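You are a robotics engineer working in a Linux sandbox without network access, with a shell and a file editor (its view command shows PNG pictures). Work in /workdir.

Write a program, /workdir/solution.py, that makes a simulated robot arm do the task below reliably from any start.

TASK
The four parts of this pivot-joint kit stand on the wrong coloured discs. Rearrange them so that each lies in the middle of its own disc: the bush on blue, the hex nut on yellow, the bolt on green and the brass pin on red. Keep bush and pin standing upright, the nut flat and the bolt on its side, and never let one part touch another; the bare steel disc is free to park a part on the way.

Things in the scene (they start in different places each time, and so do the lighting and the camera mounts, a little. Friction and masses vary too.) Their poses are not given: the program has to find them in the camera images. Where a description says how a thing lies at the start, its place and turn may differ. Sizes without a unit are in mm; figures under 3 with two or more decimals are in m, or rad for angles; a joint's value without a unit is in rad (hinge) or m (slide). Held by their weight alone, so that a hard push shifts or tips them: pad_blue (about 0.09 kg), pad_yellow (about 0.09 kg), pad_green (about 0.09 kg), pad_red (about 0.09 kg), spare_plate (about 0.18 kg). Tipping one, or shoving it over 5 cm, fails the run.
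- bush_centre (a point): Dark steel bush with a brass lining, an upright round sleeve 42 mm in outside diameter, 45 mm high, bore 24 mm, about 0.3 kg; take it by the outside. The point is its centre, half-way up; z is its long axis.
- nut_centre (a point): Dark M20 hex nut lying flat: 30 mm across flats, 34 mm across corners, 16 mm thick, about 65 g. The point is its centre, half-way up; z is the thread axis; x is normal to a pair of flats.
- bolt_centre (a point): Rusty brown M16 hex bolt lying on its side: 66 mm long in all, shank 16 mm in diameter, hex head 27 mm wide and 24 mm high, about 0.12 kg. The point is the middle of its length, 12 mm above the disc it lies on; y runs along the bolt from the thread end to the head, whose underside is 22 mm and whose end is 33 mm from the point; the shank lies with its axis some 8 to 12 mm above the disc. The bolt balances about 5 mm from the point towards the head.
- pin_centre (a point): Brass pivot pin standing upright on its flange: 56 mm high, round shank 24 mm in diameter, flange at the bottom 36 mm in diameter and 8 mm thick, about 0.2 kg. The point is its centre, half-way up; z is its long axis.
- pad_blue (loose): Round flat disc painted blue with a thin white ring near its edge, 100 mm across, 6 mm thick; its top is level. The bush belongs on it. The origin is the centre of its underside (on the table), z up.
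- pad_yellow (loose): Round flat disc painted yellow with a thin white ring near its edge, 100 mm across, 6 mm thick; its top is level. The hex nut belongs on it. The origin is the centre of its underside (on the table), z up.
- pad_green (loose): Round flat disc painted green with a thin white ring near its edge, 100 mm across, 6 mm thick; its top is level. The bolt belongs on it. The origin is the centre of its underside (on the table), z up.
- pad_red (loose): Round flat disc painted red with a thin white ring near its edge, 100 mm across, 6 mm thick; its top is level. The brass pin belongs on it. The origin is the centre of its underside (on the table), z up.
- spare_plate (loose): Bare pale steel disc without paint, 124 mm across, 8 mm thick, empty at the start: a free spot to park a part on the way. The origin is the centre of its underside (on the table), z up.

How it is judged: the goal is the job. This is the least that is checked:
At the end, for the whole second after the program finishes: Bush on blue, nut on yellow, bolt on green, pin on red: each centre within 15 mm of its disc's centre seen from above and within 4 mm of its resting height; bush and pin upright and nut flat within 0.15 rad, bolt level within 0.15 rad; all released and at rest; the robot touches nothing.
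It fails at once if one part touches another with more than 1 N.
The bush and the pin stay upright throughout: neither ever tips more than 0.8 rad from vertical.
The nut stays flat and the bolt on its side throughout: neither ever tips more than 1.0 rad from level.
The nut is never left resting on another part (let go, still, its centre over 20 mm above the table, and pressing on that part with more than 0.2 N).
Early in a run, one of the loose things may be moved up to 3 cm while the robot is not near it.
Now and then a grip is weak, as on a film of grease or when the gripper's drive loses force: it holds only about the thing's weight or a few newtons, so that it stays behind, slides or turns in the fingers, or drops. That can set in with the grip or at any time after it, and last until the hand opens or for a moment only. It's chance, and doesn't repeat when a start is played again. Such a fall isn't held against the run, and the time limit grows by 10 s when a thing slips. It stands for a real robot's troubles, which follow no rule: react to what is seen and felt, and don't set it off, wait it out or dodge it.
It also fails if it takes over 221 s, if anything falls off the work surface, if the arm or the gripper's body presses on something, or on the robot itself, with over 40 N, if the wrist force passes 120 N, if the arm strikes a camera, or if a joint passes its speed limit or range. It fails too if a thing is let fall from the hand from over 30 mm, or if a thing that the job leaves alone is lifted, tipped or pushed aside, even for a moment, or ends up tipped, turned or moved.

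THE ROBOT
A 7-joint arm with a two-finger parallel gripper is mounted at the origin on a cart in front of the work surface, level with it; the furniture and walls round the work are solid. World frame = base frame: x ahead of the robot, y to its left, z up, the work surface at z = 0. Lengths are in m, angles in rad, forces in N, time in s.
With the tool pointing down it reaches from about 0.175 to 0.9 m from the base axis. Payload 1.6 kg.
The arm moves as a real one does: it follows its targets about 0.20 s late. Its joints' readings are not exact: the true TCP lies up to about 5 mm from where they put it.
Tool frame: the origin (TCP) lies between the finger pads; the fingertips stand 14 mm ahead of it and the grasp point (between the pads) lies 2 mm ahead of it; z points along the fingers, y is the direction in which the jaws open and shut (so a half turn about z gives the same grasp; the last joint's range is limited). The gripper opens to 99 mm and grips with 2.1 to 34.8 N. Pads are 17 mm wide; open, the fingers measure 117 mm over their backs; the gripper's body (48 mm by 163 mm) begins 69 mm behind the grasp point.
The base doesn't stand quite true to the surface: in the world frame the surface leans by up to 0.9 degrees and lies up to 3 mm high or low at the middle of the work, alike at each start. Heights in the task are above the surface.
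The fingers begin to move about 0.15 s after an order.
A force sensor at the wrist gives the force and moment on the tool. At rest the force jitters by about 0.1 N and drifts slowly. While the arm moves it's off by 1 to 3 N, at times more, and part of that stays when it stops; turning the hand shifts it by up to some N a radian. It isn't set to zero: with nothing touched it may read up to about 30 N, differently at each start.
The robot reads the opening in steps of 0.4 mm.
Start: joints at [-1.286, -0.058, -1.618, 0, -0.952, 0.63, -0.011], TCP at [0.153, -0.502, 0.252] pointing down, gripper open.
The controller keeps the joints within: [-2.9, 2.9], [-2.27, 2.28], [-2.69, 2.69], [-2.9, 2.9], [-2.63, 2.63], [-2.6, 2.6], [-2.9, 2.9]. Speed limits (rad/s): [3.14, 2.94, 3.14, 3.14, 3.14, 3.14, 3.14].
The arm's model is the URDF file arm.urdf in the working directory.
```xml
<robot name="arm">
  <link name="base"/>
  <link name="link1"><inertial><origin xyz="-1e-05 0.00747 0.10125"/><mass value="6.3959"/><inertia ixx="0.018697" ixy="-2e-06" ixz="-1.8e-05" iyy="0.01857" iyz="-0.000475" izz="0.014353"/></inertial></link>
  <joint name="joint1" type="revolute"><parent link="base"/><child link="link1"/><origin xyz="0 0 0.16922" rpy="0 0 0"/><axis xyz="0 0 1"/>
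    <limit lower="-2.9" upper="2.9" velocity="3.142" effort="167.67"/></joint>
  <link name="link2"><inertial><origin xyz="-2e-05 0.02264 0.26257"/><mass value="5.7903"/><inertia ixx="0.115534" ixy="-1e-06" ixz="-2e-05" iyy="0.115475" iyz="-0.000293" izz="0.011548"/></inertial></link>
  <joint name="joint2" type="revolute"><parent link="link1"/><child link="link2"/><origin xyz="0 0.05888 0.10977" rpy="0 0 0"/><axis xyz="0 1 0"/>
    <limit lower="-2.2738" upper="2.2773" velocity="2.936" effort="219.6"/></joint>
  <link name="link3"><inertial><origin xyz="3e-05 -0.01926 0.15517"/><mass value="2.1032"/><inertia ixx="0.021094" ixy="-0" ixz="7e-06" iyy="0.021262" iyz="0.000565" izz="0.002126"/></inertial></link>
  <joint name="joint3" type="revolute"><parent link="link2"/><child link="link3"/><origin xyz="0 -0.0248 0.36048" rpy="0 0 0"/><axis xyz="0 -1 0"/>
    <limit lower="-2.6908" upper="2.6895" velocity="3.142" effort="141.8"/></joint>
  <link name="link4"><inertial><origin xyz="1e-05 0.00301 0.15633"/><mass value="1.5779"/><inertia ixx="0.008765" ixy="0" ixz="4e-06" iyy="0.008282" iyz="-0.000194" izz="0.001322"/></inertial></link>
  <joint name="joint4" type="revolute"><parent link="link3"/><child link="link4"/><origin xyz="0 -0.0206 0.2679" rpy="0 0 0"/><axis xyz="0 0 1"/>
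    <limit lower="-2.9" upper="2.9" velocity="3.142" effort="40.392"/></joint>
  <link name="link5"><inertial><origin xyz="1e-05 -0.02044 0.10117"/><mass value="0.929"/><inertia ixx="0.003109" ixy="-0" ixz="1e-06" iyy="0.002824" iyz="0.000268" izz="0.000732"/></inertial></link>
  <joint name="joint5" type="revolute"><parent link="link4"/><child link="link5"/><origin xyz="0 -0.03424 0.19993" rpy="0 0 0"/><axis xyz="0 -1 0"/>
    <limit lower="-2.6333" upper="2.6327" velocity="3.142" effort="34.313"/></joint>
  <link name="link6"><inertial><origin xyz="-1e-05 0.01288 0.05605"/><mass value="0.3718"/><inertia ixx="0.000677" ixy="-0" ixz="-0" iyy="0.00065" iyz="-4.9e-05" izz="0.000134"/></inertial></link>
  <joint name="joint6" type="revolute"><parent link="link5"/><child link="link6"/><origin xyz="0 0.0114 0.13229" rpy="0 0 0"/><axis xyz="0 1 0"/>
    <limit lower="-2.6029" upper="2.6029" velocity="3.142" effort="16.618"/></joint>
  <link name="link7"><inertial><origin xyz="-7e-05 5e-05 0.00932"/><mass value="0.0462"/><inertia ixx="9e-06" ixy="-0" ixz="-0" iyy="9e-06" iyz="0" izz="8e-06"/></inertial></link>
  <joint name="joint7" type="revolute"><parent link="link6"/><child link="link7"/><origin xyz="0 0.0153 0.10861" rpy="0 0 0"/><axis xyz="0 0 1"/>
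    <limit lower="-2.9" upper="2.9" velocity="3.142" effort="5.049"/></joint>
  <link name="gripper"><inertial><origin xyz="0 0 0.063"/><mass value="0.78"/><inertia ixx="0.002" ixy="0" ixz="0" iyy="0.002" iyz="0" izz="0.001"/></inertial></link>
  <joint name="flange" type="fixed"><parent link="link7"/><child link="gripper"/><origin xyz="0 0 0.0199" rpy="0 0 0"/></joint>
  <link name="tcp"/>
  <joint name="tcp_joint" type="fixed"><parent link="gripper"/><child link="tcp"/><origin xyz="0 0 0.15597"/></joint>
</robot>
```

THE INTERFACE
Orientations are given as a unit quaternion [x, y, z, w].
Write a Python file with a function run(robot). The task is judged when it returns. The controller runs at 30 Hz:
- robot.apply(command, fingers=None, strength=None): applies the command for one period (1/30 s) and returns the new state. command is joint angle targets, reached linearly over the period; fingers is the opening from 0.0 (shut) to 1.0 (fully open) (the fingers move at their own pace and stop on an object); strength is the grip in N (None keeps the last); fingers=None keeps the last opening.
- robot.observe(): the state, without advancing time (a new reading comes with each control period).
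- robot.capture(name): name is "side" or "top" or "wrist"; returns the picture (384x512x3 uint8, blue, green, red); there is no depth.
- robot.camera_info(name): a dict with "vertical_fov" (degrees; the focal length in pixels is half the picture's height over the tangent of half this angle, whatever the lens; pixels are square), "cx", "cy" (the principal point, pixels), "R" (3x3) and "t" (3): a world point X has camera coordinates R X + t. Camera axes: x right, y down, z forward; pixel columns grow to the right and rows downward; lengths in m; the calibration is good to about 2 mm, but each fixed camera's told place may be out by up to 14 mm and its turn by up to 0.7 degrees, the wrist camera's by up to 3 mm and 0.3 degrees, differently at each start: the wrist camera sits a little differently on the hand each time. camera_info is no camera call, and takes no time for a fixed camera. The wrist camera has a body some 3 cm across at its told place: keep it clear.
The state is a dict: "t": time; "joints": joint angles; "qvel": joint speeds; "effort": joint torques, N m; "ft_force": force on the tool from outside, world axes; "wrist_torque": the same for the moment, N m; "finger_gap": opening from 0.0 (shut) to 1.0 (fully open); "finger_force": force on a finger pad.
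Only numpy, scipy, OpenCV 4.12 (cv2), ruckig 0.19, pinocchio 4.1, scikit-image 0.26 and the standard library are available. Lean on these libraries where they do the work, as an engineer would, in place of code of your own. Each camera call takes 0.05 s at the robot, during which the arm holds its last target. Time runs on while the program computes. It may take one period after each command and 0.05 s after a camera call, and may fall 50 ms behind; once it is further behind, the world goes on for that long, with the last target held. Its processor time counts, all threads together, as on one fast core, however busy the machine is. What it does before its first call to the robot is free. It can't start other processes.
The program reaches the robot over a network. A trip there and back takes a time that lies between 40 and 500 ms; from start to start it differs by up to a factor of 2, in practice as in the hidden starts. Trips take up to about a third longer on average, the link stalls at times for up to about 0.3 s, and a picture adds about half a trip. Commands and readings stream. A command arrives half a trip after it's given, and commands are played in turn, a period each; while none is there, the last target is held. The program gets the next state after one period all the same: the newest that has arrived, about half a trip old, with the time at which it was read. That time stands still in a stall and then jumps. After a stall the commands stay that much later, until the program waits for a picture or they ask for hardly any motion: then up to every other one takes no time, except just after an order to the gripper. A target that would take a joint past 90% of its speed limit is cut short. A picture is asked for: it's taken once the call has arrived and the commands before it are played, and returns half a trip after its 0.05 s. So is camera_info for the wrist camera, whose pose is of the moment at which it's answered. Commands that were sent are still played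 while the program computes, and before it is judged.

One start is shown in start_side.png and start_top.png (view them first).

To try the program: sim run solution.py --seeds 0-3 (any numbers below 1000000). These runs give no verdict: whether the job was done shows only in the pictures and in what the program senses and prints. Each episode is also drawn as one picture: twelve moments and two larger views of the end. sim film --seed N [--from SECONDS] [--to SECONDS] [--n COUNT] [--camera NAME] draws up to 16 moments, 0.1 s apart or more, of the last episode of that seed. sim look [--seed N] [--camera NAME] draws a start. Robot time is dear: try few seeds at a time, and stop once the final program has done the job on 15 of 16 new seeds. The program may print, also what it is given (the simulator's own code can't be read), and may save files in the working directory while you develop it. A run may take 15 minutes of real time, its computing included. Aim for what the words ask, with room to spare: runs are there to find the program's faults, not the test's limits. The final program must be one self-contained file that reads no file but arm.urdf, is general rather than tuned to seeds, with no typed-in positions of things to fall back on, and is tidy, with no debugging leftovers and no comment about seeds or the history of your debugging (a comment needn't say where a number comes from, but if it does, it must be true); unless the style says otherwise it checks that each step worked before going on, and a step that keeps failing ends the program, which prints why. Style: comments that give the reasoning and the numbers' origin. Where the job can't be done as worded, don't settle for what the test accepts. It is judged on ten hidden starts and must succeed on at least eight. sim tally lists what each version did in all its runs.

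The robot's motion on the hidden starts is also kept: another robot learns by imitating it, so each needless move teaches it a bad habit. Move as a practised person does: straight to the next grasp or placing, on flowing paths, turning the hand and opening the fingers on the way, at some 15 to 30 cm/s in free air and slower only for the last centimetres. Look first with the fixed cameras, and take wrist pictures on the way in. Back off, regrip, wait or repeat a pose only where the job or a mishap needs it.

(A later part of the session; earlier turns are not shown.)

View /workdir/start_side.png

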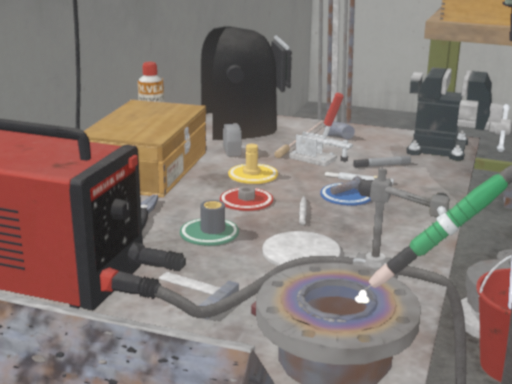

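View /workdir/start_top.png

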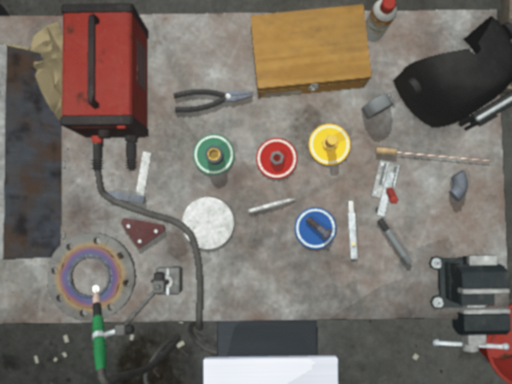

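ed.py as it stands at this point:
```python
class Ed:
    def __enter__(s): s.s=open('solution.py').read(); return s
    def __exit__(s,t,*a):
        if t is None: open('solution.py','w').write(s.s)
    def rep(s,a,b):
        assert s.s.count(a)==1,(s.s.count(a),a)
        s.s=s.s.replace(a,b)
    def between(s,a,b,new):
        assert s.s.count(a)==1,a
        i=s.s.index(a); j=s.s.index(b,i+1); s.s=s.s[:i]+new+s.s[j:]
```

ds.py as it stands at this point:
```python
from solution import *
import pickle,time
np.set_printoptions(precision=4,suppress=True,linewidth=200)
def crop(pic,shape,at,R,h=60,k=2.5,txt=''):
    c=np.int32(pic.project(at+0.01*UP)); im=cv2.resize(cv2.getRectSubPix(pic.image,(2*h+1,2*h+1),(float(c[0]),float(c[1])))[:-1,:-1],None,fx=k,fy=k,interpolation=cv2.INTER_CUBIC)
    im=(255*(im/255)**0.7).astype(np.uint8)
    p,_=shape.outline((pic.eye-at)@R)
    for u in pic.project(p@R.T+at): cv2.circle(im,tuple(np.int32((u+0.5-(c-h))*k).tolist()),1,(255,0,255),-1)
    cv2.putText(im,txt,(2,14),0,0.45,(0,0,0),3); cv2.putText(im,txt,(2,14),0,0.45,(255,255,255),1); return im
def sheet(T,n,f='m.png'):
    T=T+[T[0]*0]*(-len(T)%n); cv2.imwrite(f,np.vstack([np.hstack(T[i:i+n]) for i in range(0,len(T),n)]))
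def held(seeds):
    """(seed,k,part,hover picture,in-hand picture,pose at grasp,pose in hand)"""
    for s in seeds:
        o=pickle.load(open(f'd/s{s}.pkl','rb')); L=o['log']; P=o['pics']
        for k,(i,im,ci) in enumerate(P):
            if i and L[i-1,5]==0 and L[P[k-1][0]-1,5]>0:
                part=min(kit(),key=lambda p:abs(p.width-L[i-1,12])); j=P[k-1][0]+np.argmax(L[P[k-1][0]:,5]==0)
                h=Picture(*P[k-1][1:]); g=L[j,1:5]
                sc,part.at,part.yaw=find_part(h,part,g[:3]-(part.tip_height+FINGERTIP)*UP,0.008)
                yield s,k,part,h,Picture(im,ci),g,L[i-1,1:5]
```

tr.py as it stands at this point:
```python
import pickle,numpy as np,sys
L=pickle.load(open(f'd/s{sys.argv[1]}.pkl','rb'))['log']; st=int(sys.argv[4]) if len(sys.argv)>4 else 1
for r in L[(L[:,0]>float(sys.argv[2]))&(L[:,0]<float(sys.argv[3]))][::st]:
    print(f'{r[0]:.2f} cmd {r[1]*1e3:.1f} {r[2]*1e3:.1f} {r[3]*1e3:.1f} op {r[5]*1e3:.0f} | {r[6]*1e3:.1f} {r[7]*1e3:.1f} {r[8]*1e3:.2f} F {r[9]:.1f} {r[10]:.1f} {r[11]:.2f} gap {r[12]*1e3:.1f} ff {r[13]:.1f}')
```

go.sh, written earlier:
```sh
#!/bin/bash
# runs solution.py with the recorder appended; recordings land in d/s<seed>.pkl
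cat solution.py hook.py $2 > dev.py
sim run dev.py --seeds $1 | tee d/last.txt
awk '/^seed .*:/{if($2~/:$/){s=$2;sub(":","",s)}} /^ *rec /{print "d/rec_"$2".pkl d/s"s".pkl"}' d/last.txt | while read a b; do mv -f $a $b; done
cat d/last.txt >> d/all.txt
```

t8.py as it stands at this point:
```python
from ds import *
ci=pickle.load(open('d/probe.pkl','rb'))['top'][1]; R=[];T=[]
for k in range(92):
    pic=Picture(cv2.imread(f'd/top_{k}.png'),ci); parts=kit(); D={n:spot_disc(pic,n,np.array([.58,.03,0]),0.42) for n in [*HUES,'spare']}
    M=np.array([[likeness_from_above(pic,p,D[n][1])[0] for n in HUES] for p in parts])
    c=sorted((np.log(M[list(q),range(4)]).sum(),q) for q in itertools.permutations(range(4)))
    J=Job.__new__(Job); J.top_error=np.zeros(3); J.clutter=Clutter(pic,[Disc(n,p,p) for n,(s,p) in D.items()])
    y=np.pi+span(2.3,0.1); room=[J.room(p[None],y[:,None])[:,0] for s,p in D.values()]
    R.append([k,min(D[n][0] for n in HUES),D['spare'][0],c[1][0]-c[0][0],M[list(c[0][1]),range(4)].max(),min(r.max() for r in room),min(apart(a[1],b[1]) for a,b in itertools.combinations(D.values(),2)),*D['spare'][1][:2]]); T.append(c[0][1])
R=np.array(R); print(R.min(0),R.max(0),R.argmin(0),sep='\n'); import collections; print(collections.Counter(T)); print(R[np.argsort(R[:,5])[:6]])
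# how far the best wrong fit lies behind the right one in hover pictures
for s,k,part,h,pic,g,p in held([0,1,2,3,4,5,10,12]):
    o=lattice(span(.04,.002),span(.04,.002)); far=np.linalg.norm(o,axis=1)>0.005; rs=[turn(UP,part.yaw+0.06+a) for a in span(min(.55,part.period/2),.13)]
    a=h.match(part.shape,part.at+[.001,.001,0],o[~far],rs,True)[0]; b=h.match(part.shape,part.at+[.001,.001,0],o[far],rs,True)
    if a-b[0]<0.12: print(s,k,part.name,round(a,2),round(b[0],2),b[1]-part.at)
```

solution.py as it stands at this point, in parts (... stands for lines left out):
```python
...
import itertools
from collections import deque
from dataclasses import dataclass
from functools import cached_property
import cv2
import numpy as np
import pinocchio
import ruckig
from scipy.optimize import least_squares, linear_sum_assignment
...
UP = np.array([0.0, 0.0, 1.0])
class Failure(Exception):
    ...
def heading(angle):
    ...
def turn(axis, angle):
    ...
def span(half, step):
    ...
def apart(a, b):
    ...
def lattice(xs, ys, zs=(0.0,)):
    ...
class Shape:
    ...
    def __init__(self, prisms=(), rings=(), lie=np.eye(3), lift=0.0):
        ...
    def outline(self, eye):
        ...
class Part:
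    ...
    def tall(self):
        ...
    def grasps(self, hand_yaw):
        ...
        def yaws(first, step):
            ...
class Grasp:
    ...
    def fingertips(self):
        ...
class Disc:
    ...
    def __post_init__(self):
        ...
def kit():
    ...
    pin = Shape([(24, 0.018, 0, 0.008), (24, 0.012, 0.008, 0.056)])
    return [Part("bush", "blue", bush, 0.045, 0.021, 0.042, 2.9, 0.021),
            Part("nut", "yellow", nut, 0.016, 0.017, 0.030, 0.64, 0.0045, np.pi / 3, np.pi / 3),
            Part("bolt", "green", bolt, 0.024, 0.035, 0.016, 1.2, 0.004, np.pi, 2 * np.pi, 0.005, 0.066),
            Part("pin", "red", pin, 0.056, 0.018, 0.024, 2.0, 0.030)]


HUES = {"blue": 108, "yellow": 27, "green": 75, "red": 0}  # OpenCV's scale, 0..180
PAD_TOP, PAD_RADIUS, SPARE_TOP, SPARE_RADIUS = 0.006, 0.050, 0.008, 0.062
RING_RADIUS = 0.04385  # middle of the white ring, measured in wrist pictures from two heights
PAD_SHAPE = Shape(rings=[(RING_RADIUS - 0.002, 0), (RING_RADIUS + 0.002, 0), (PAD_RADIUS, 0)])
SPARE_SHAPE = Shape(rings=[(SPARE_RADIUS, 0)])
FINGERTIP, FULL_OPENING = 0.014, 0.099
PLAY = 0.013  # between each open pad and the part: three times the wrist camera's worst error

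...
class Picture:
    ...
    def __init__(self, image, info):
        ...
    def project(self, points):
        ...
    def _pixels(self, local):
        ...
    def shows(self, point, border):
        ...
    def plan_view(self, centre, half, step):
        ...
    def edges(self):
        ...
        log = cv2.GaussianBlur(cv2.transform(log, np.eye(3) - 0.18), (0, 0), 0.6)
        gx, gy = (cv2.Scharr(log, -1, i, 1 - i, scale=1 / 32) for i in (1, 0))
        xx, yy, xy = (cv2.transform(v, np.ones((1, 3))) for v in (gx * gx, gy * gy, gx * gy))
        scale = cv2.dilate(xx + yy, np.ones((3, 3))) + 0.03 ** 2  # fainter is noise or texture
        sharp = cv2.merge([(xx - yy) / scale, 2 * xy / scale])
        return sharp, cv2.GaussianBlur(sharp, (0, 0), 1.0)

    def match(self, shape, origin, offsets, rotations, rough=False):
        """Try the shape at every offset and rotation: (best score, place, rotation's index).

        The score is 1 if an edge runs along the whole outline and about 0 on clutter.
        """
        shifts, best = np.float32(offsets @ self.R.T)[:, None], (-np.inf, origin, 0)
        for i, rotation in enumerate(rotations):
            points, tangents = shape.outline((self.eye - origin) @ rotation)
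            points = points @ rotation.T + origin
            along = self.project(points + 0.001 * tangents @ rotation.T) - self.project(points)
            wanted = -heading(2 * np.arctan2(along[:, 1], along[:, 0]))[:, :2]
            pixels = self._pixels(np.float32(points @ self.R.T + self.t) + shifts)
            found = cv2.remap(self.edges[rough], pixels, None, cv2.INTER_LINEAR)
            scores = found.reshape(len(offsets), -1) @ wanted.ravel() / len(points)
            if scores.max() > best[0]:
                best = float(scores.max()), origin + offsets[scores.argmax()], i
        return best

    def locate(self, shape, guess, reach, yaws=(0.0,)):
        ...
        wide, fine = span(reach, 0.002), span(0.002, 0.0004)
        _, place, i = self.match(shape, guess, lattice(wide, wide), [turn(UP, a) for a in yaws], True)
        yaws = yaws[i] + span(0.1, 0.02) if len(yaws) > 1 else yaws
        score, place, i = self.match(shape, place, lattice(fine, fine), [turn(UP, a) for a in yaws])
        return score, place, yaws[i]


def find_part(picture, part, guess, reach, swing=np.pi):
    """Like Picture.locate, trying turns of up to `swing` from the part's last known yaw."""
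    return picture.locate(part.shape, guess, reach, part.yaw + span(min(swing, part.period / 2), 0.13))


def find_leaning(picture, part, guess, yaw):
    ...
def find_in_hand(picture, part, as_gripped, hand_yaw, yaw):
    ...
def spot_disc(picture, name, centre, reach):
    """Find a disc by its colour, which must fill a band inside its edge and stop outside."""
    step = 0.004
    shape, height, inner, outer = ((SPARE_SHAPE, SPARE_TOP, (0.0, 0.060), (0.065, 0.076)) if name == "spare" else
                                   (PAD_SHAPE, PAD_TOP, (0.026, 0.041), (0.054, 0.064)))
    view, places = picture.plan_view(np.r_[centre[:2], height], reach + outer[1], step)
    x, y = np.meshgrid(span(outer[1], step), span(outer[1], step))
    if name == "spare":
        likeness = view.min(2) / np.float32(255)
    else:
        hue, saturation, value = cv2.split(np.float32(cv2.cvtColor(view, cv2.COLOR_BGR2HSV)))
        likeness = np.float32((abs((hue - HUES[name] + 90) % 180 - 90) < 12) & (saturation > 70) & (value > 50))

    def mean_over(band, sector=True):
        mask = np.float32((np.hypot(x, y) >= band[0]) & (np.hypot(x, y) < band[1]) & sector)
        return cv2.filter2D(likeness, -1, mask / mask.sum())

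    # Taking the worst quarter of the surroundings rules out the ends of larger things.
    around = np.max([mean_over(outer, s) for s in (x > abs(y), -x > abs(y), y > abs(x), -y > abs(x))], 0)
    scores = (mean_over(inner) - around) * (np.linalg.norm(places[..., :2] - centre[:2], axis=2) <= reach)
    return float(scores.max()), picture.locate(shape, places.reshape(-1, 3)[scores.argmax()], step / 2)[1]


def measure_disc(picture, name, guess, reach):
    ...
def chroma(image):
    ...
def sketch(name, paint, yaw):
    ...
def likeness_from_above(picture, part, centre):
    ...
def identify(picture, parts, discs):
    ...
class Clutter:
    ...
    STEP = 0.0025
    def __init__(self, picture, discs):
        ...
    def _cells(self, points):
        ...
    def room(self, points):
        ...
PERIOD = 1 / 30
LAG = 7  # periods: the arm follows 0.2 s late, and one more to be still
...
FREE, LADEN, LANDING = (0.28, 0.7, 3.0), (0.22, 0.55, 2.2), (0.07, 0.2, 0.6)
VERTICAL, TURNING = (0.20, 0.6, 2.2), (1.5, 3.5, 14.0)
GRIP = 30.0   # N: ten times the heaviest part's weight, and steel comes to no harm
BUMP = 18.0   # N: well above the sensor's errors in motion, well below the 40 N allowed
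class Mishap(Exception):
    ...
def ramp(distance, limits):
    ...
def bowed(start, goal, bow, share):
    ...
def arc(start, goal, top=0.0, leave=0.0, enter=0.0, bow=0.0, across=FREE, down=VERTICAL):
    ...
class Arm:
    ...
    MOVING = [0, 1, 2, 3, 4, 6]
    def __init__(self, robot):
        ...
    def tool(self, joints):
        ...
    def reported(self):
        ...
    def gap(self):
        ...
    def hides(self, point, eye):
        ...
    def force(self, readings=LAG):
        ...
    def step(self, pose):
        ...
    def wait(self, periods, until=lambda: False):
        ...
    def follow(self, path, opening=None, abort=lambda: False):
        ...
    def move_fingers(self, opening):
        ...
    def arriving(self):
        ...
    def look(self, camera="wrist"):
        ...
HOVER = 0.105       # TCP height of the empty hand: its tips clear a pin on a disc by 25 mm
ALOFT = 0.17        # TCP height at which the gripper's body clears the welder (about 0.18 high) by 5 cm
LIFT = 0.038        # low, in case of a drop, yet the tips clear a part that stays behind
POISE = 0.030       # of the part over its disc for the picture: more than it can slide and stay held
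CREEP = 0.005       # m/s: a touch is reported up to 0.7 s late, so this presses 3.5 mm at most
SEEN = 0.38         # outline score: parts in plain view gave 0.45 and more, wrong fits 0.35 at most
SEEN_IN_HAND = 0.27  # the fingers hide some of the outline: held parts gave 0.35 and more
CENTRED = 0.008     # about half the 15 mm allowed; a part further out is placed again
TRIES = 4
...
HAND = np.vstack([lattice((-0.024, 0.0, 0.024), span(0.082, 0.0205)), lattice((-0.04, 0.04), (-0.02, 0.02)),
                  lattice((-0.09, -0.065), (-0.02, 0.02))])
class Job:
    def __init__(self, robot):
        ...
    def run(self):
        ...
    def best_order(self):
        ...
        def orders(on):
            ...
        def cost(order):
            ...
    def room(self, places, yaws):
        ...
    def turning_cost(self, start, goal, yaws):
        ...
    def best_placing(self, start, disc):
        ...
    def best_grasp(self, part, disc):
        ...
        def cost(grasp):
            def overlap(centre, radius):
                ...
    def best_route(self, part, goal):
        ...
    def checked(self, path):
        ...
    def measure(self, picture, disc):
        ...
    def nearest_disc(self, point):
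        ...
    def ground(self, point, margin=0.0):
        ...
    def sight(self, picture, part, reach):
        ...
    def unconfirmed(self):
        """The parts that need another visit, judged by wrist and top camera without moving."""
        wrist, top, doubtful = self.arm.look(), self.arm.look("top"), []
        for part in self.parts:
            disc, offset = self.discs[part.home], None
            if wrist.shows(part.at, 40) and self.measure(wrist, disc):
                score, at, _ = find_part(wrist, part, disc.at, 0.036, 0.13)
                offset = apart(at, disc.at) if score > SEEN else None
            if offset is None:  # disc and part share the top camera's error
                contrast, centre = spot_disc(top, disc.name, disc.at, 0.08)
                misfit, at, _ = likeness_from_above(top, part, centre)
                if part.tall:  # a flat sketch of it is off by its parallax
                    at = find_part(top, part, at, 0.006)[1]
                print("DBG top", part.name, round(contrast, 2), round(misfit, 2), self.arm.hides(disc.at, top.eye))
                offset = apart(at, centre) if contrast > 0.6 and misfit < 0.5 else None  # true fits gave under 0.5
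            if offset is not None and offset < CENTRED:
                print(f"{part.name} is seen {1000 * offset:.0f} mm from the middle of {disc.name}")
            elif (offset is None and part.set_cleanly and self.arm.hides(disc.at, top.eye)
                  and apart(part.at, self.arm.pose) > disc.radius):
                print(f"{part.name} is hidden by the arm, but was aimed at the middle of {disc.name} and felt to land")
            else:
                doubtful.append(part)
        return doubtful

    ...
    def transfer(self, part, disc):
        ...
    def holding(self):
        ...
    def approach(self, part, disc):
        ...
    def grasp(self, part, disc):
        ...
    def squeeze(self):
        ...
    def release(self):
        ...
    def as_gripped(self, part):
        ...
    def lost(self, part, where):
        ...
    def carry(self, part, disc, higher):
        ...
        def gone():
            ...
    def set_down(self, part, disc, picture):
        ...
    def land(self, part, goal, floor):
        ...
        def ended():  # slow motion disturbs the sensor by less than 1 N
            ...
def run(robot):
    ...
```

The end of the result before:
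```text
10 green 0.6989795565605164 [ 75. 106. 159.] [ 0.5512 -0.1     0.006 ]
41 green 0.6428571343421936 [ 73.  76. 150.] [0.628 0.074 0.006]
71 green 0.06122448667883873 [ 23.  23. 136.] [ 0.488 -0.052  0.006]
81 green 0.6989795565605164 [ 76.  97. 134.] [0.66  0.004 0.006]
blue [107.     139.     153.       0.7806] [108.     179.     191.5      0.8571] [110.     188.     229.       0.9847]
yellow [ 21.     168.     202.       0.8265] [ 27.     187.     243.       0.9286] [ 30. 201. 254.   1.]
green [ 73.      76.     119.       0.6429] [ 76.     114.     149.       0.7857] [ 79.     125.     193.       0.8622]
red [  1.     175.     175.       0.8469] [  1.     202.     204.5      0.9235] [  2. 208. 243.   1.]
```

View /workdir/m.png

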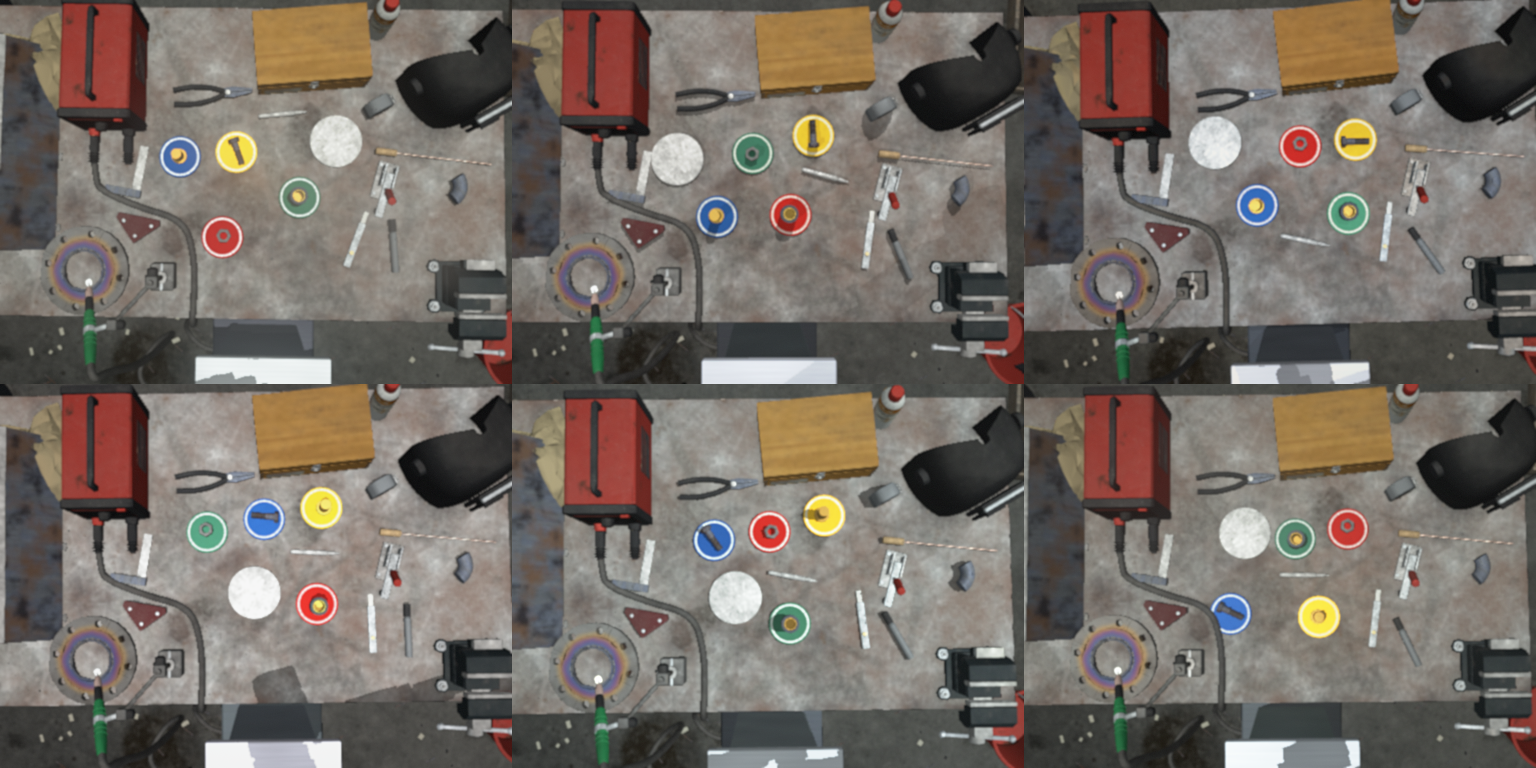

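```bash
cd /workdir; python - <<'E'
from ed import Ed
with Ed() as e:
    e.rep('''HUES = {"blue": 108, "yellow": 27, "green": 75, "red": 0}  # OpenCV's scale, 0..180
''','''# Hue, its tolerance and the least saturation (OpenCV's scales).  The hues are typical of top
# pictures, the saturations under half of what is typical, as glare washes the paint out.
PAINTS = {"blue": (108, 14, 60), "yellow": (27, 12, 85), "green": (75, 22, 28), "red": (1, 10, 90)}
''')
    e.rep('''        likeness = np.float32((abs((hue - HUES[name] + 90) % 180 - 90) < 12) & (saturation > 70) & (value > 50))
''','''        wanted, tolerance, palest = PAINTS[name]
        likeness = np.float32((abs((hue - wanted + 90) % 180 - 90) < tolerance) & (saturation > palest) & (value > 50))
''')
    e.s=e.s.replace('HUES','PAINTS')
    e.between('    def match(self','def find_part(','''    def scores(self, shape, origin, offsets, rotation, rough=False):
        """How well the shape fits at each offset: 1 if an edge runs along its whole outline, 0 by chance."""
        points, tangents = shape.outline((self.eye - origin) @ rotation)
        points = points @ rotation.T + origin
        along = self.project(points + 0.001 * tangents @ rotation.T) - self.project(points)
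        wanted = -heading(2 * np.arctan2(along[:, 1], along[:, 0]))[:, :2]
        pixels = self._pixels(np.float32(points @ self.R.T + self.t) + np.float32(offsets @ self.R.T)[:, None])
        found = cv2.remap(self.edges[rough], pixels, None, cv2.INTER_LINEAR)
        return found.reshape(len(offsets), -1) @ wanted.ravel() / len(points)

    def match(self, shape, origin, offsets, rotations, rough=False):
        """Best of all the offsets and rotations: (score, place, the rotation's index)."""
        scores = np.array([self.scores(shape, origin, offsets, rotation, rough) for rotation in rotations])
        i, j = np.unravel_index(scores.argmax(), scores.shape)
        return float(scores[i, j]), origin + offsets[j], i

    def locate(self, shape, guess, reach, yaws=(0.0,)):
        """Find a shape standing within `reach` of `guess`, at its height: (score, place, yaw).

        The coarse search cannot tell near misses from hits, so its five best places are refined.
        """
        wide, fine = (lattice(axis, axis) for axis in (span(reach, 0.002), span(0.002, 0.0004)))
        rough, fits = np.array([self.scores(shape, guess, wide, turn(UP, a), True) for a in yaws]), []
        while len(fits) < 5 and rough.max() > -1:
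            i, j = np.unravel_index(rough.argmax(), rough.shape)
            rough[:, np.linalg.norm(wide - wide[j], axis=1) < 0.003] = -1
            near = yaws[i] + span(0.09, 0.03) if len(yaws) > 1 else yaws
            score, place, k = self.match(shape, guess + wide[j], fine, [turn(UP, a) for a in near])
            fits.append((score, place, near[k]))
        return max(fits, key=lambda fit: fit[0])


''')
    e.rep("contrast > 0.6 and misfit < 0.5 else None  # true fits gave under 0.5","contrast > 0.6 and misfit < 0.5 else None  # both plain to see")
E
cat > t10.py <<'E'
from ds import *
ci=pickle.load(open('d/probe.pkl','rb'))['top'][1]; T=[]
for k in range(92):
    pic=Picture(cv2.imread(f'd/top_{k}.png'),ci); D=[Disc(n,*[spot_disc(pic,n,np.array([.58,.03,0]),0.42)[1]]*2) for n in [*PAINTS,'spare']]
    C=Clutter(pic,D); v,pl=pic.plan_view(np.array([.71,.32,.006]),0.09,0.0015); v[cv2.Canny(np.uint8(C.room(pl)>0)*255,1,2)>0]=(0,255,0); T.append(v[::-1,::-1].copy())
sheet(T,12)
E
OMP_NUM_THREADS=1 python t10.py & OMP_NUM_THREADS=1 python t8.py | head -4; wait
```

View /workdir/m.png

```text
Traceback (most recent call last):
  File "/workdir/t8.py", line 4, in <module>
    pic=Picture(cv2.imread(f'd/top_{k}.png'),ci); parts=kit(); D={n:spot_disc(pic,n,np.array([.58,.03,0]),0.42) for n in [*HUES,'spare']}
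                                                                                                                           ^^^^
NameError: name 'HUES' is not defined
```

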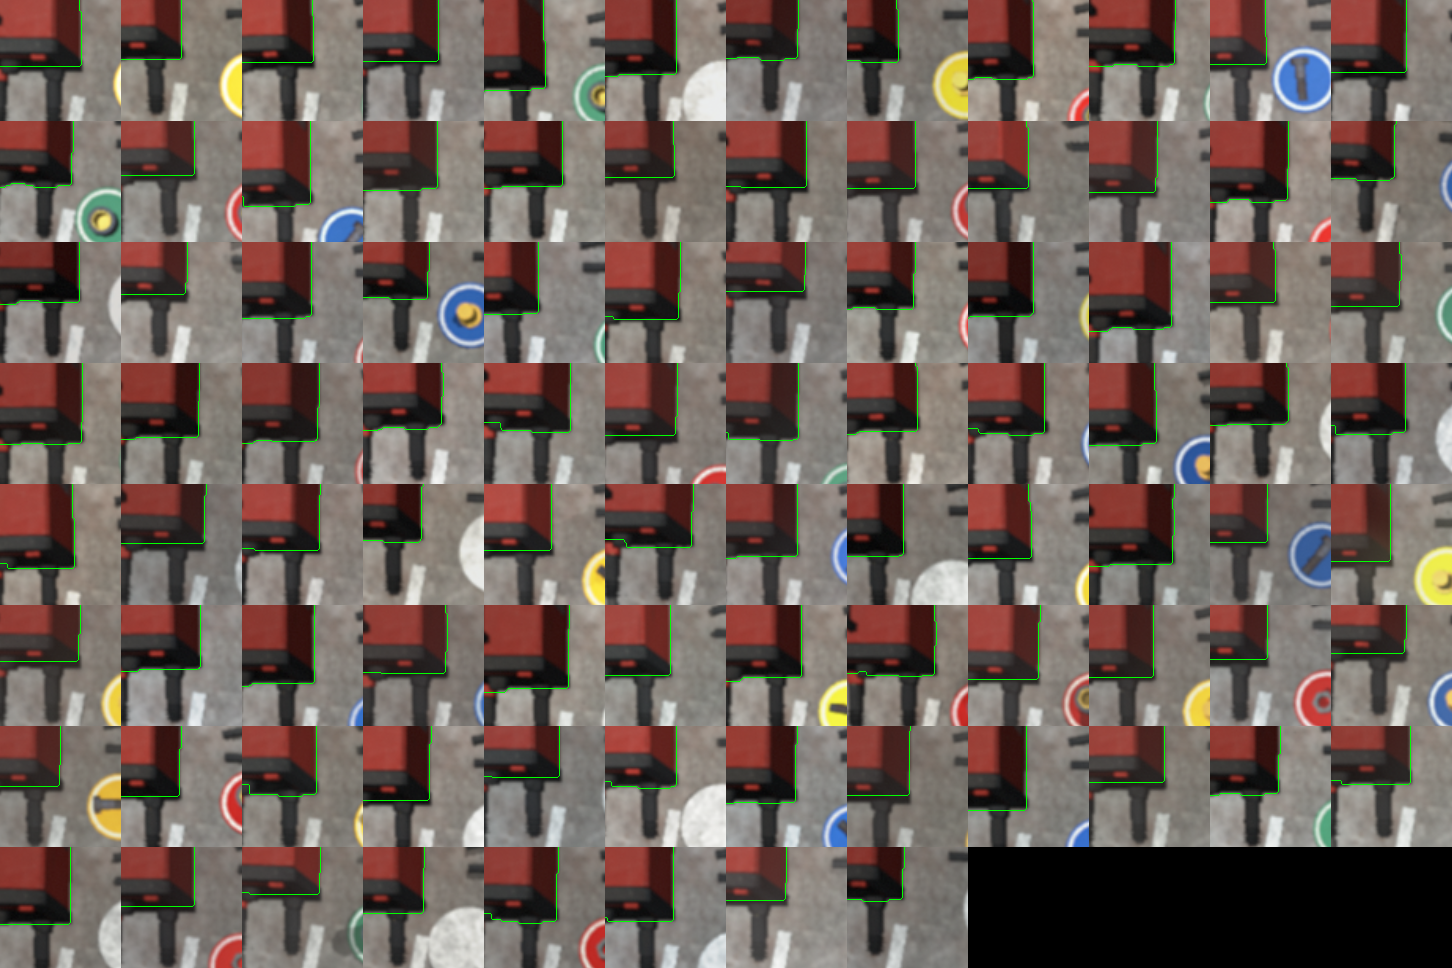

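```bash
cd /workdir; sed -i 's/HUES/PAINTS/g' t8.py; OMP_NUM_THREADS=1 python t8.py 2>&1 | head -4
cat > inject.py <<'E'

LIFT,POISE=0.021,0.020
_done=set(); _carry=Job.carry; _init=Job.__init__
def _i(self,robot):
    _init(self,robot)
    first=self.best_order()[0][0]
    for n,v in ((self.on[first],(0.02,-0.022,0)),('spare',(-0.021,0.021,0))):
        d=self.discs[n]; d.at=d.from_top=d.at+v
    first.at=first.at+(0.02,-0.022,0)
Job.__init__=_i
def _c(self,part,disc,higher):
    if part.name not in _done:
        _done.add(part.name); arm=self.arm; s=arm.pose.copy(); far=dict(nut=.09,bolt=.08,bush=.045,pin=.07)[part.name]
        def step(pose):
            if apart(pose,s)>far and arm.n<4:
                arm.n+=1; arm.opening=self.held.width+0.012 if arm.n<4 else 0.0
            Arm.step(arm,pose)
            if 0<arm.n<4: arm.opening=0.0
        arm.n=0; arm.step=step
    return _carry(self,part,disc,higher)
Job.carry=_c
E
./go.sh 71 inject.py | cut -c1-190; ./go.sh 58 | cut -c1-190
```

```text
[ 0.      0.7959  0.229   0.8233  0.1429  0.0125  0.118   0.4436 -0.1716]
[91.      0.9337  0.4358  3.6642  0.4938  0.0924  0.1694  0.72    0.2516]
[ 0 10 87 89 47 39 81 36 40]
Counter({(2, 3, 0, 1): 29, (3, 2, 1, 0): 23, (2, 3, 1, 0): 23, (3, 2, 0, 1): 17})
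seed 71: ran (29.12 s, 1.07 s of it while the program computed)
  peaks (forces smoothed over 0.04 s; joint_speed as a share of its limit): {'wrist_N': 8.87, 'joint_speed': 0.24}
  printed:
    rec 447715
    DBG room 0.203; DBG sight nut 0.65 [ 0.0036 -0.004   0.    ] 0.49 red [0.4303 0.1043 0.0018] [-0.0122  0.0159 -0.0042]
    DBG room 0.207; DBG grasp 6.4 0.0294 30.0 [0.434 0.1   0.02  2.584]
    DBG room 0.061; nut at 8.4 s: it slipped from the fingers
    DBG room 0.075; DBG lean 0.44 0.43 DBG sight nut 0.44 [-0.1165 -0.0262 -0.0084] 0.46 yellow [0.6349 0.0744 0.0042] [ 0.0108 -0.0012 -0.0018]
    DBG room 0.158; DBG grasp 12.2 0.0294 30.0 [0.518 0.048 0.015 2.554]
    DBG room 0.062; DBG margin 0.01 DBG inhand 0.48 [0.0005 0.     0.    ] sag 0.0 spare [ 0.0257 -0.0216  0.    ]
    DBG touch -0.86 nut set on spare at 17.3 s
    DBG room 0.034; DBG sight pin 0.69 [0.0004 0.0012 0.    ] 0.0 blue [0.6201 0.21   0.0039] [ 0.0104  0.0016 -0.0021]
    DBG room 0.032; DBG grasp 22.0 0.0236 30.0 [0.621 0.211 0.048 2.554]
    DBG room 0.032; pin at 23.8 s: it slipped from the fingers
    DBG room 0.121; DBG lean 0.22 0.24 DBG sight pin 0.22 [-0.1493 -0.0569 -0.0083] 0.0 blue [0.6216 0.2093 0.0041] [ 0.0119  0.0009 -0.0019]
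    DBG room 0.123; DBG lean 0.27 0.36 DBG sight pin 0.36 [-0.1518  0.051  -0.0048] 0.0 blue [0.6209 0.2089 0.0036] [ 0.0112  0.0005 -0.0024]
    Stopped: the pin is not to be seen, or has fallen over.
seed 71 drawn, picture: /workdir/pics/film_17_71.png
1 run
seed 58: ran (54.14 s, 1.08 s of it while the program computed)
  peaks (forces smoothed over 0.04 s; joint_speed as a share of its limit): {'wrist_N': 34.12, 'joint_speed': 0.56}
  printed:
    rec cdff1e
    DBG room 0.245; DBG sight nut 0.59 [-0.004  -0.0024  0.    ] 0.13 green [ 0.4653 -0.0716  0.0023] [-0.0064  0.0084 -0.0037]
    DBG room 0.241; DBG grasp 6.0 0.0294 30.0 [ 0.461 -0.074  0.021  2.224]
    DBG room 0.048; DBG margin -0.0 DBG inhand 0.49 [ 0.0005 -0.0005  0.    ] sag 0.0 spare [0.0044 0.003  0.0025]
    DBG touch -0.41 nut set on spare at 10.8 s
    DBG room 0.04; DBG sight bolt 0.62 [-0.0032  0.002   0.    ] 5.57 blue [0.6705 0.2111 0.0042] [-0.0032  0.0123 -0.0018]
    DBG room 0.04; DBG grasp 15.2 0.0648 29.9 [0.667 0.213 0.022 0.855]
    DBG room 0.04; DBG margin -0.01 DBG inhand 0.43 [-0.002  -0.0005 -0.001 ] sag 0.0 green [-0.0017 -0.0015  0.0013]
    DBG touch 5.55 bolt set on green at 20.2 s
    DBG room 0.068; DBG sight bush 0.75 [-0.0036 -0.0016  0.    ] 0.0 red [ 0.6518 -0.1622  0.0039] [-0.0032  0.0122 -0.0021]
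    DBG room 0.069; DBG grasp 24.2 0.0416 16.4 [ 0.648 -0.164  0.039  0.855]
    DBG room 0.041; DBG margin -0.0 DBG inhand 0.61 [ 0.001  -0.0005 -0.002 ] sag 0.0 blue [0.0002 0.0001 0.0001]
    DBG touch 1.04 bush set on blue at 29.8 s
    DBG room 0.042; DBG sight pin 0.72 [ 0.0004 -0.0056  0.    ] 0.0 yellow [0.4491 0.0687 0.0032] [-0.0058  0.0123 -0.0028]
    DBG room 0.149; DBG grasp 34.3 0.0236 30.0 [0.45  0.063 0.047 0.855]
    DBG room 0.069; DBG margin -0.0 DBG inhand 0.64 [ 0.0005 -0.0005  0.    ] sag 0.0 red [ 0.0002 -0.      0.0002]
    DBG touch 0.32 pin set on red at 39.4 s
    DBG room 0.035; DBG sight nut 0.51 [0.0012 0.     0.    ] 0.16 spare [0.671  0.0376 0.006 ] [-0.0028  0.0116 -0.002 ]
    DBG room 0.043; DBG grasp 43.9 0.0294 30.0 [0.672 0.038 0.025 2.254]
    DBG room 0.043; DBG margin 0.0 DBG inhand 0.54 [ 0.0005 -0.001  -0.001 ] sag 0.0 yellow [0.0018 0.0008 0.0005]
    DBG touch -0.44 nut set on yellow at 48.7 s
    DBG top bush 0.96 0.05 False
    bush is seen 1 mm from the middle of blue
    nut is seen 0 mm from the middle of yellow
    DBG top bolt 0.61 0.39 True
    DBG top pin 0.86 0.23 False
    pin is seen 5 mm from the middle of red
    DBG room 0.178; DBG sight bolt 0.64 [0.0056 0.0004 0.    ] 5.57 green [ 0.4654 -0.0718  0.0026] [-0.0063  0.0082 -0.0034]
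    Done: each part is in the middle of its own disc.
seed 58 drawn, picture: /workdir/pics/film_18_58.png
1 run
```

```bash
cd /workdir; python tr.py 58 14.9 16.2 3; python tr.py 58 19.6 20.6 2; python - <<'E'
from ds import *
a=pickle.load(open('d/s71.pkl','rb'))['pics']; b=pickle.load(open('d/s58.pkl','rb'))['pics']
sheet([a[2][1],a[-2][1],a[-1][1],b[3][1],b[4][1],b[-1][1]],3)
E
sim film --seed 71 --from 23.1 --to 24.3 --n 12 --camera side
```

View /workdir/m.png

```text
14.91 cmd 667.3 213.1 22.2 op 0 | 667.4 213.1 23.36 F -2.7 7.1 -2.88 gap 91.9 ff 0.0
15.01 cmd 667.3 213.1 22.2 op 0 | 667.8 213.2 23.29 F -2.5 7.3 -2.47 gap 85.2 ff 0.0
15.12 cmd 667.3 213.1 22.2 op 0 | 667.8 213.2 23.11 F -2.9 7.1 -2.61 gap 74.6 ff 0.0
15.21 cmd 667.3 213.1 22.2 op 0 | 667.6 213.2 22.81 F -1.9 6.2 -2.73 gap 65.6 ff 3.7
15.31 cmd 667.3 213.1 22.3 op 0 | 667.6 213.2 22.78 F -3.2 6.9 -0.45 gap 64.8 ff 29.9
15.42 cmd 667.3 213.1 23.7 op 0 | 667.6 213.2 22.75 F -3.4 6.8 0.47 gap 64.8 ff 29.9
15.51 cmd 667.3 213.1 28.3 op 0 | 667.6 213.2 22.73 F -3.5 6.8 1.40 gap 64.8 ff 30.0
15.61 cmd 667.3 213.1 35.9 op 0 | 667.6 213.2 22.72 F -3.3 7.0 1.84 gap 64.8 ff 30.0
15.69 cmd 667.3 213.1 44.5 op 0 | 667.6 213.2 22.72 F -3.7 6.9 1.97 gap 64.8 ff 30.0
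15.81 cmd 666.9 212.4 52.1 op 0 | 666.7 212.9 23.04 F -2.3 7.4 -3.83 gap 64.8 ff 29.8
15.91 cmd 665.1 209.2 56.8 op 0 | 665.4 212.6 26.36 F -2.5 8.6 -3.71 gap 64.8 ff 29.8
16.01 cmd 661.0 201.8 58.2 op 0 | 666.3 212.8 34.35 F -3.5 7.4 -4.36 gap 64.8 ff 29.8
16.11 cmd 654.2 189.7 58.3 op 0 | 667.4 213.2 43.82 F -2.6 7.0 -4.01 gap 64.8 ff 29.8
19.62 cmd 464.6 -71.2 21.9 op 0 | 464.6 -71.4 38.55 F -2.5 7.1 -3.12 gap 64.4 ff 30.0
19.70 cmd 464.6 -71.2 21.1 op 0 | 464.4 -71.4 34.74 F -2.8 7.2 -4.22 gap 64.4 ff 30.0
19.75 cmd 464.6 -71.2 20.8 op 0 | 464.3 -71.4 32.26 F -3.2 7.0 -3.97 gap 64.4 ff 30.0
19.83 cmd 464.6 -71.2 20.7 op 0 | 464.2 -71.4 28.46 F -2.3 7.6 -4.34 gap 64.4 ff 30.0
19.90 cmd 464.6 -71.2 27.4 op 0 | 464.6 -71.4 27.23 F -11.6 10.9 26.37 gap 64.4 ff 30.2
19.97 cmd 464.6 -71.2 27.4 op 71 | 466.3 -71.6 27.16 F -10.1 10.8 26.38 gap 64.4 ff 30.2
20.03 cmd 464.6 -71.2 27.4 op 77 | 467.5 -71.8 27.00 F -9.9 10.7 27.33 gap 64.4 ff 30.2
20.10 cmd 464.6 -71.2 27.4 op 83 | 468.4 -71.9 26.82 F -11.3 11.5 32.28 gap 64.4 ff 30.3
20.17 cmd 464.6 -71.2 27.4 op 89 | 468.8 -71.9 26.64 F -9.4 10.3 29.37 gap 64.4 ff 30.3
20.23 cmd 464.6 -71.2 27.5 op 92 | 468.7 -71.9 26.79 F -4.5 8.4 12.91 gap 64.4 ff 30.1
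20.30 cmd 464.6 -71.2 27.8 op 92 | 467.7 -71.7 26.84 F -2.8 7.7 -3.01 gap 65.9 ff 0.0
20.36 cmd 464.6 -71.2 29.0 op 92 | 465.7 -71.4 26.48 F -2.6 7.1 -3.25 gap 70.3 ff 0.0
20.44 cmd 464.6 -71.2 31.8 op 92 | 464.7 -71.3 26.41 F -3.0 7.4 -2.51 gap 77.3 ff 0.0
20.50 cmd 464.6 -71.2 36.6 op 92 | 464.5 -71.2 26.48 F -2.7 7.3 -2.55 gap 82.8 ff 0.0
20.57 cmd 464.6 -71.2 43.6 op 92 | 464.2 -71.2 26.59 F -3.0 7.2 -2.95 gap 88.7 ff 0.0
picture: /workdir/pics/part_2_71.png
```

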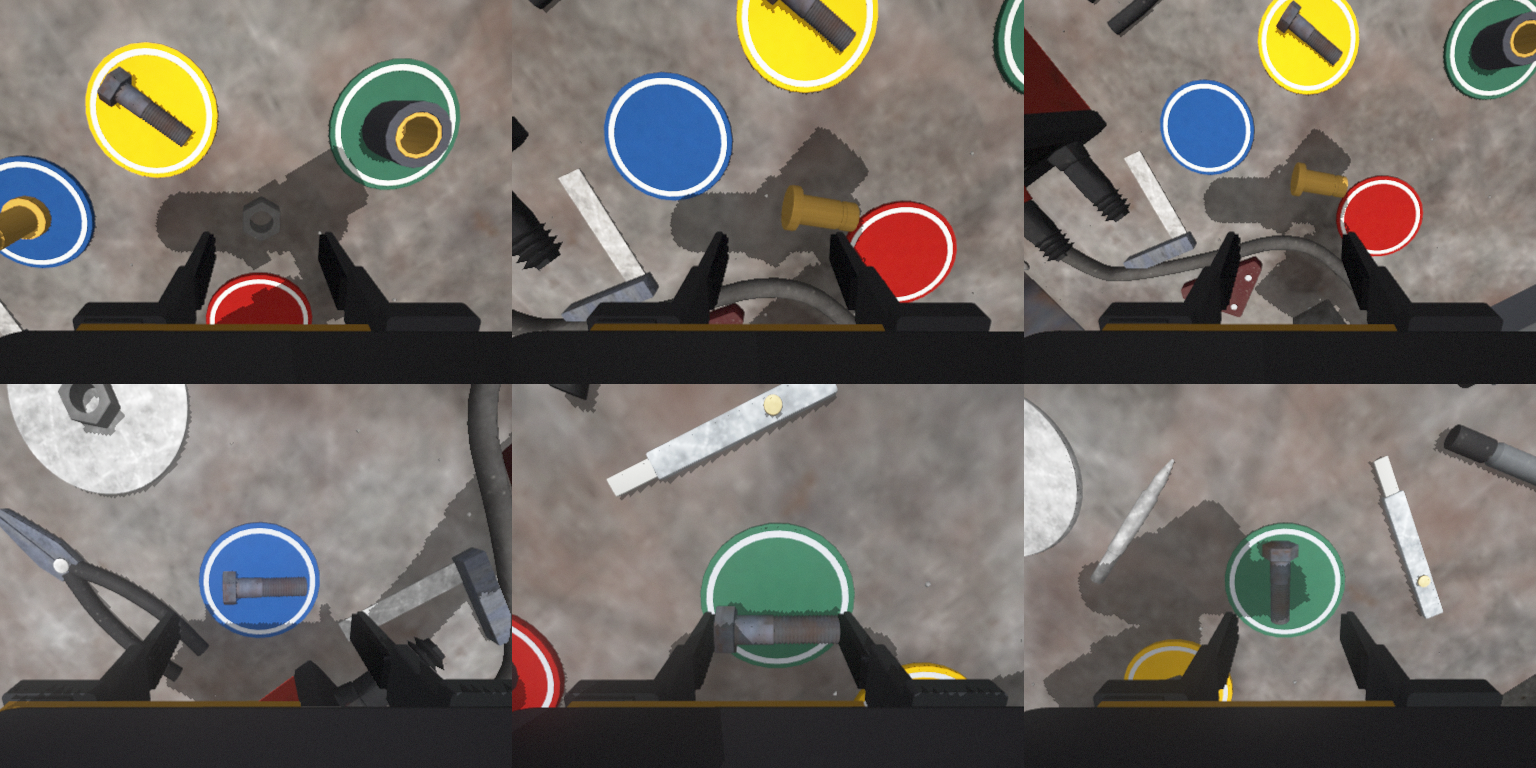

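View /workdir/pics/part_2_71.png

```bash
cd /workdir; cat > grips.py <<'E'
import pickle,numpy as np,sys
for s in sys.argv[1:]:
    L=pickle.load(open(f'd/s{s}.pkl','rb'))['log']; h=np.r_[0,L[:,5]==0,0]; out=[]
    for a,b in zip(np.where(np.diff(h)>0)[0],np.where(np.diff(h)<0)[0]):
        S=L[a:b]; i=np.argmax(S[:,13]>29)+3; S=S[i:]
        if len(S)<5: continue
        out.append(f'w{S[0,12]*1e3:.1f}>{S[-1,12]*1e3:.1f} ff{S[:,13].min():.0f} early{(S[-1,8]-S[-40:,3].min())*1e3-1:.1f} F{L[b-3:b+14,11].max()-np.median(S[-20:,11]):.0f}')
    print(s,' | '.join(out))
E
python grips.py 0 1 2 3 4 5 10 12 58; python tr.py 58 16.2 19.6 5
```

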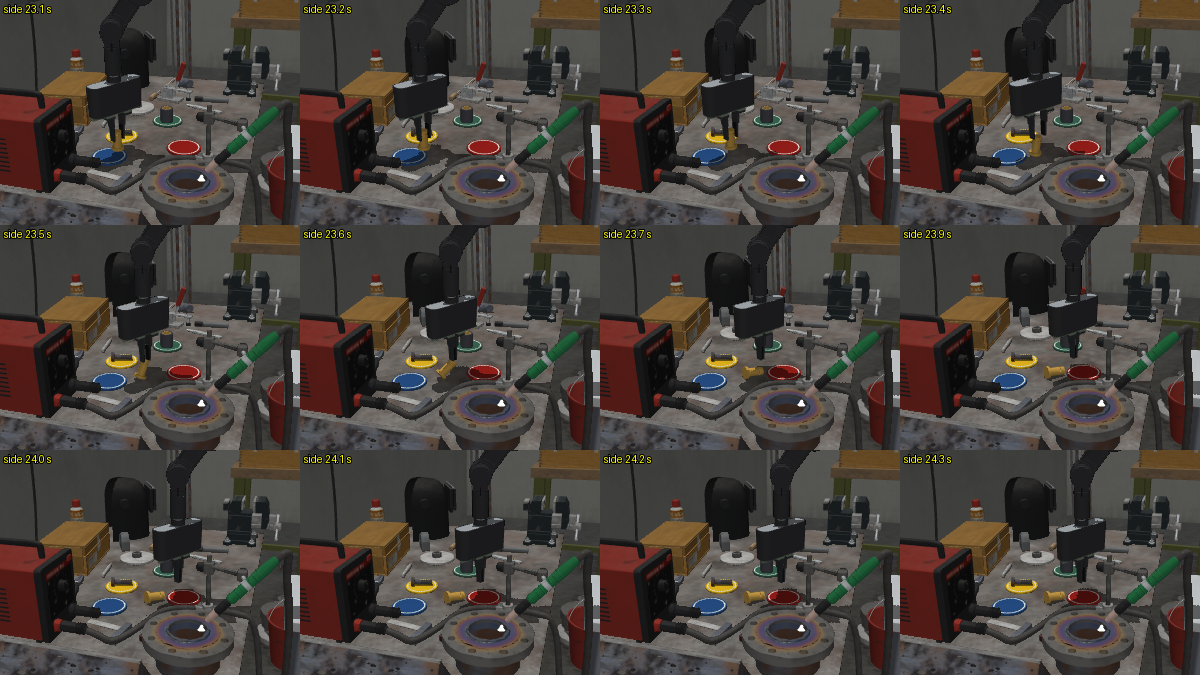

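```text
0 w29.4>29.4 ff30 early0.9 F9 | w14.9>14.9 ff30 early0.8 F12 | w29.4>29.4 ff30 early1.7 F12 | w23.6>23.6 ff30 early1.2 F11 | w41.6>41.6 ff30 early-0.2 F7 | w23.6>23.6 ff30 early0.0 F9
1 w29.4>29.4 ff30 early1.7 F12 | w23.6>23.6 ff30 early0.8 F12 | w41.6>41.6 ff30 early0.6 F12 | w14.9>14.9 ff30 early-0.0 F7 | w29.4>29.0 ff6 early3.4 F17
2 w29.4>29.4 ff30 early1.2 F15 | w23.6>23.6 ff30 early0.4 F9 | w41.6>41.6 ff30 early0.1 F9 | w14.9>14.9 ff30 early1.5 F11 | w29.4>29.4 ff30 early0.1 F8
3 w14.9>14.9 ff30 early1.8 F15 | w41.6>41.6 ff30 early0.5 F10 | w14.9>14.9 ff30 early2.2 F13 | w29.0>29.0 ff30 early0.4 F10 | w23.6>23.6 ff30 early1.1 F12 | w29.0>29.0 ff30 early1.6 F20
4 w29.4>29.4 ff30 early1.2 F9 | w23.6>23.6 ff30 early-0.1 F8 | w29.4>29.4 ff30 early0.4 F9 | w14.9>14.9 ff30 early-0.2 F7 | w41.6>41.6 ff30 early-0.0 F8 | w14.9>14.9 ff30 early0.4 F7
5 w29.4>29.4 ff30 early0.1 F6 | w14.9>0.4 ff0 early34.9 F2 | w14.9>14.9 ff30 early0.2 F9 | w29.4>29.4 ff30 early-0.4 F6 | w41.6>41.6 ff30 early-0.1 F6 | w23.6>23.6 ff30 early0.4 F8 | w41.6>41.6 ff30 early0.9 F10
10 w29.4>29.4 ff30 early1.7 F16 | w23.6>23.6 ff11 early2.8 F14 | w29.4>29.4 ff30 early1.5 F10 | w65.2>65.2 ff30 early1.5 F15 | w41.6>41.6 ff30 early0.6 F9 | w14.9>14.9 ff30 early0.8 F11
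12 w14.9>14.9 ff30 early0.1 F7 | w41.6>41.6 ff30 early0.4 F10 | w14.9>14.9 ff30 early-0.2 F5 | w29.4>29.0 ff6 early2.9 F15 | w23.6>23.6 ff30 early-0.0 F9 | w29.4>29.4 ff30 early0.2 F6
58 w29.4>29.4 ff30 early-0.1 F5 | w64.8>64.4 ff17 early5.6 F36 | w41.6>41.6 ff30 early1.0 F13 | w23.6>23.6 ff30 early0.3 F9 | w29.4>29.4 ff30 early-0.4 F9
16.21 cmd 644.9 173.8 58.3 op 0 | 667.1 212.8 51.50 F -4.2 7.1 -3.91 gap 64.8 ff 29.8
16.38 cmd 626.5 143.3 58.3 op 0 | 662.6 204.5 57.34 F -2.7 7.3 -4.02 gap 64.8 ff 29.8
16.53 cmd 607.1 112.8 58.3 op 0 | 651.1 185.5 57.31 F -2.6 8.9 -3.85 gap 64.8 ff 29.8
16.71 cmd 586.9 82.8 58.3 op 0 | 634.0 156.4 58.05 F -3.6 7.4 -3.62 gap 64.4 ff 30.0
16.88 cmd 566.1 53.2 58.3 op 0 | 615.3 126.2 58.55 F -3.8 6.4 -3.49 gap 64.4 ff 30.0
17.04 cmd 544.5 24.2 58.3 op 0 | 595.5 96.0 58.65 F -3.3 6.9 -4.63 gap 64.4 ff 30.0
17.21 cmd 522.3 -4.4 58.3 op 0 | 575.0 66.3 58.65 F -3.5 8.3 -3.81 gap 64.4 ff 30.0
17.38 cmd 499.5 -32.2 58.3 op 0 | 553.7 37.0 58.63 F -3.2 6.2 -3.63 gap 64.4 ff 30.0
17.54 cmd 479.7 -55.4 58.0 op 0 | 531.8 8.3 58.62 F -2.4 5.7 -2.95 gap 64.4 ff 30.0
17.71 cmd 468.4 -68.2 53.8 op 0 | 509.2 -19.8 58.61 F -5.8 6.1 -5.26 gap 64.4 ff 30.0
17.88 cmd 465.4 -71.5 50.4 op 0 | 488.1 -45.0 58.62 F -3.9 7.4 -3.73 gap 64.4 ff 30.0
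18.04 cmd 465.3 -71.6 50.3 op 0 | 473.9 -62.2 56.41 F -3.1 6.3 -4.63 gap 64.4 ff 30.0
18.20 cmd 465.3 -71.6 50.3 op 0 | 467.2 -69.2 51.79 F -2.3 6.9 -3.67 gap 64.4 ff 30.0
18.87 cmd 464.7 -71.3 49.9 op 0 | 465.4 -71.5 50.33 F -2.8 7.2 -3.65 gap 64.4 ff 30.0
19.04 cmd 464.6 -71.2 46.7 op 0 | 465.3 -71.5 50.33 F -2.8 7.2 -3.72 gap 64.4 ff 30.0
19.20 cmd 464.6 -71.2 39.7 op 0 | 465.0 -71.5 50.09 F -2.7 7.3 -3.78 gap 64.4 ff 30.0
19.37 cmd 464.6 -71.2 31.3 op 0 | 465.0 -71.5 48.56 F -3.0 7.2 -4.14 gap 64.4 ff 30.0
19.53 cmd 464.6 -71.2 24.3 op 0 | 464.9 -71.5 43.03 F -3.0 7.1 -3.88 gap 64.4 ff 30.0
```

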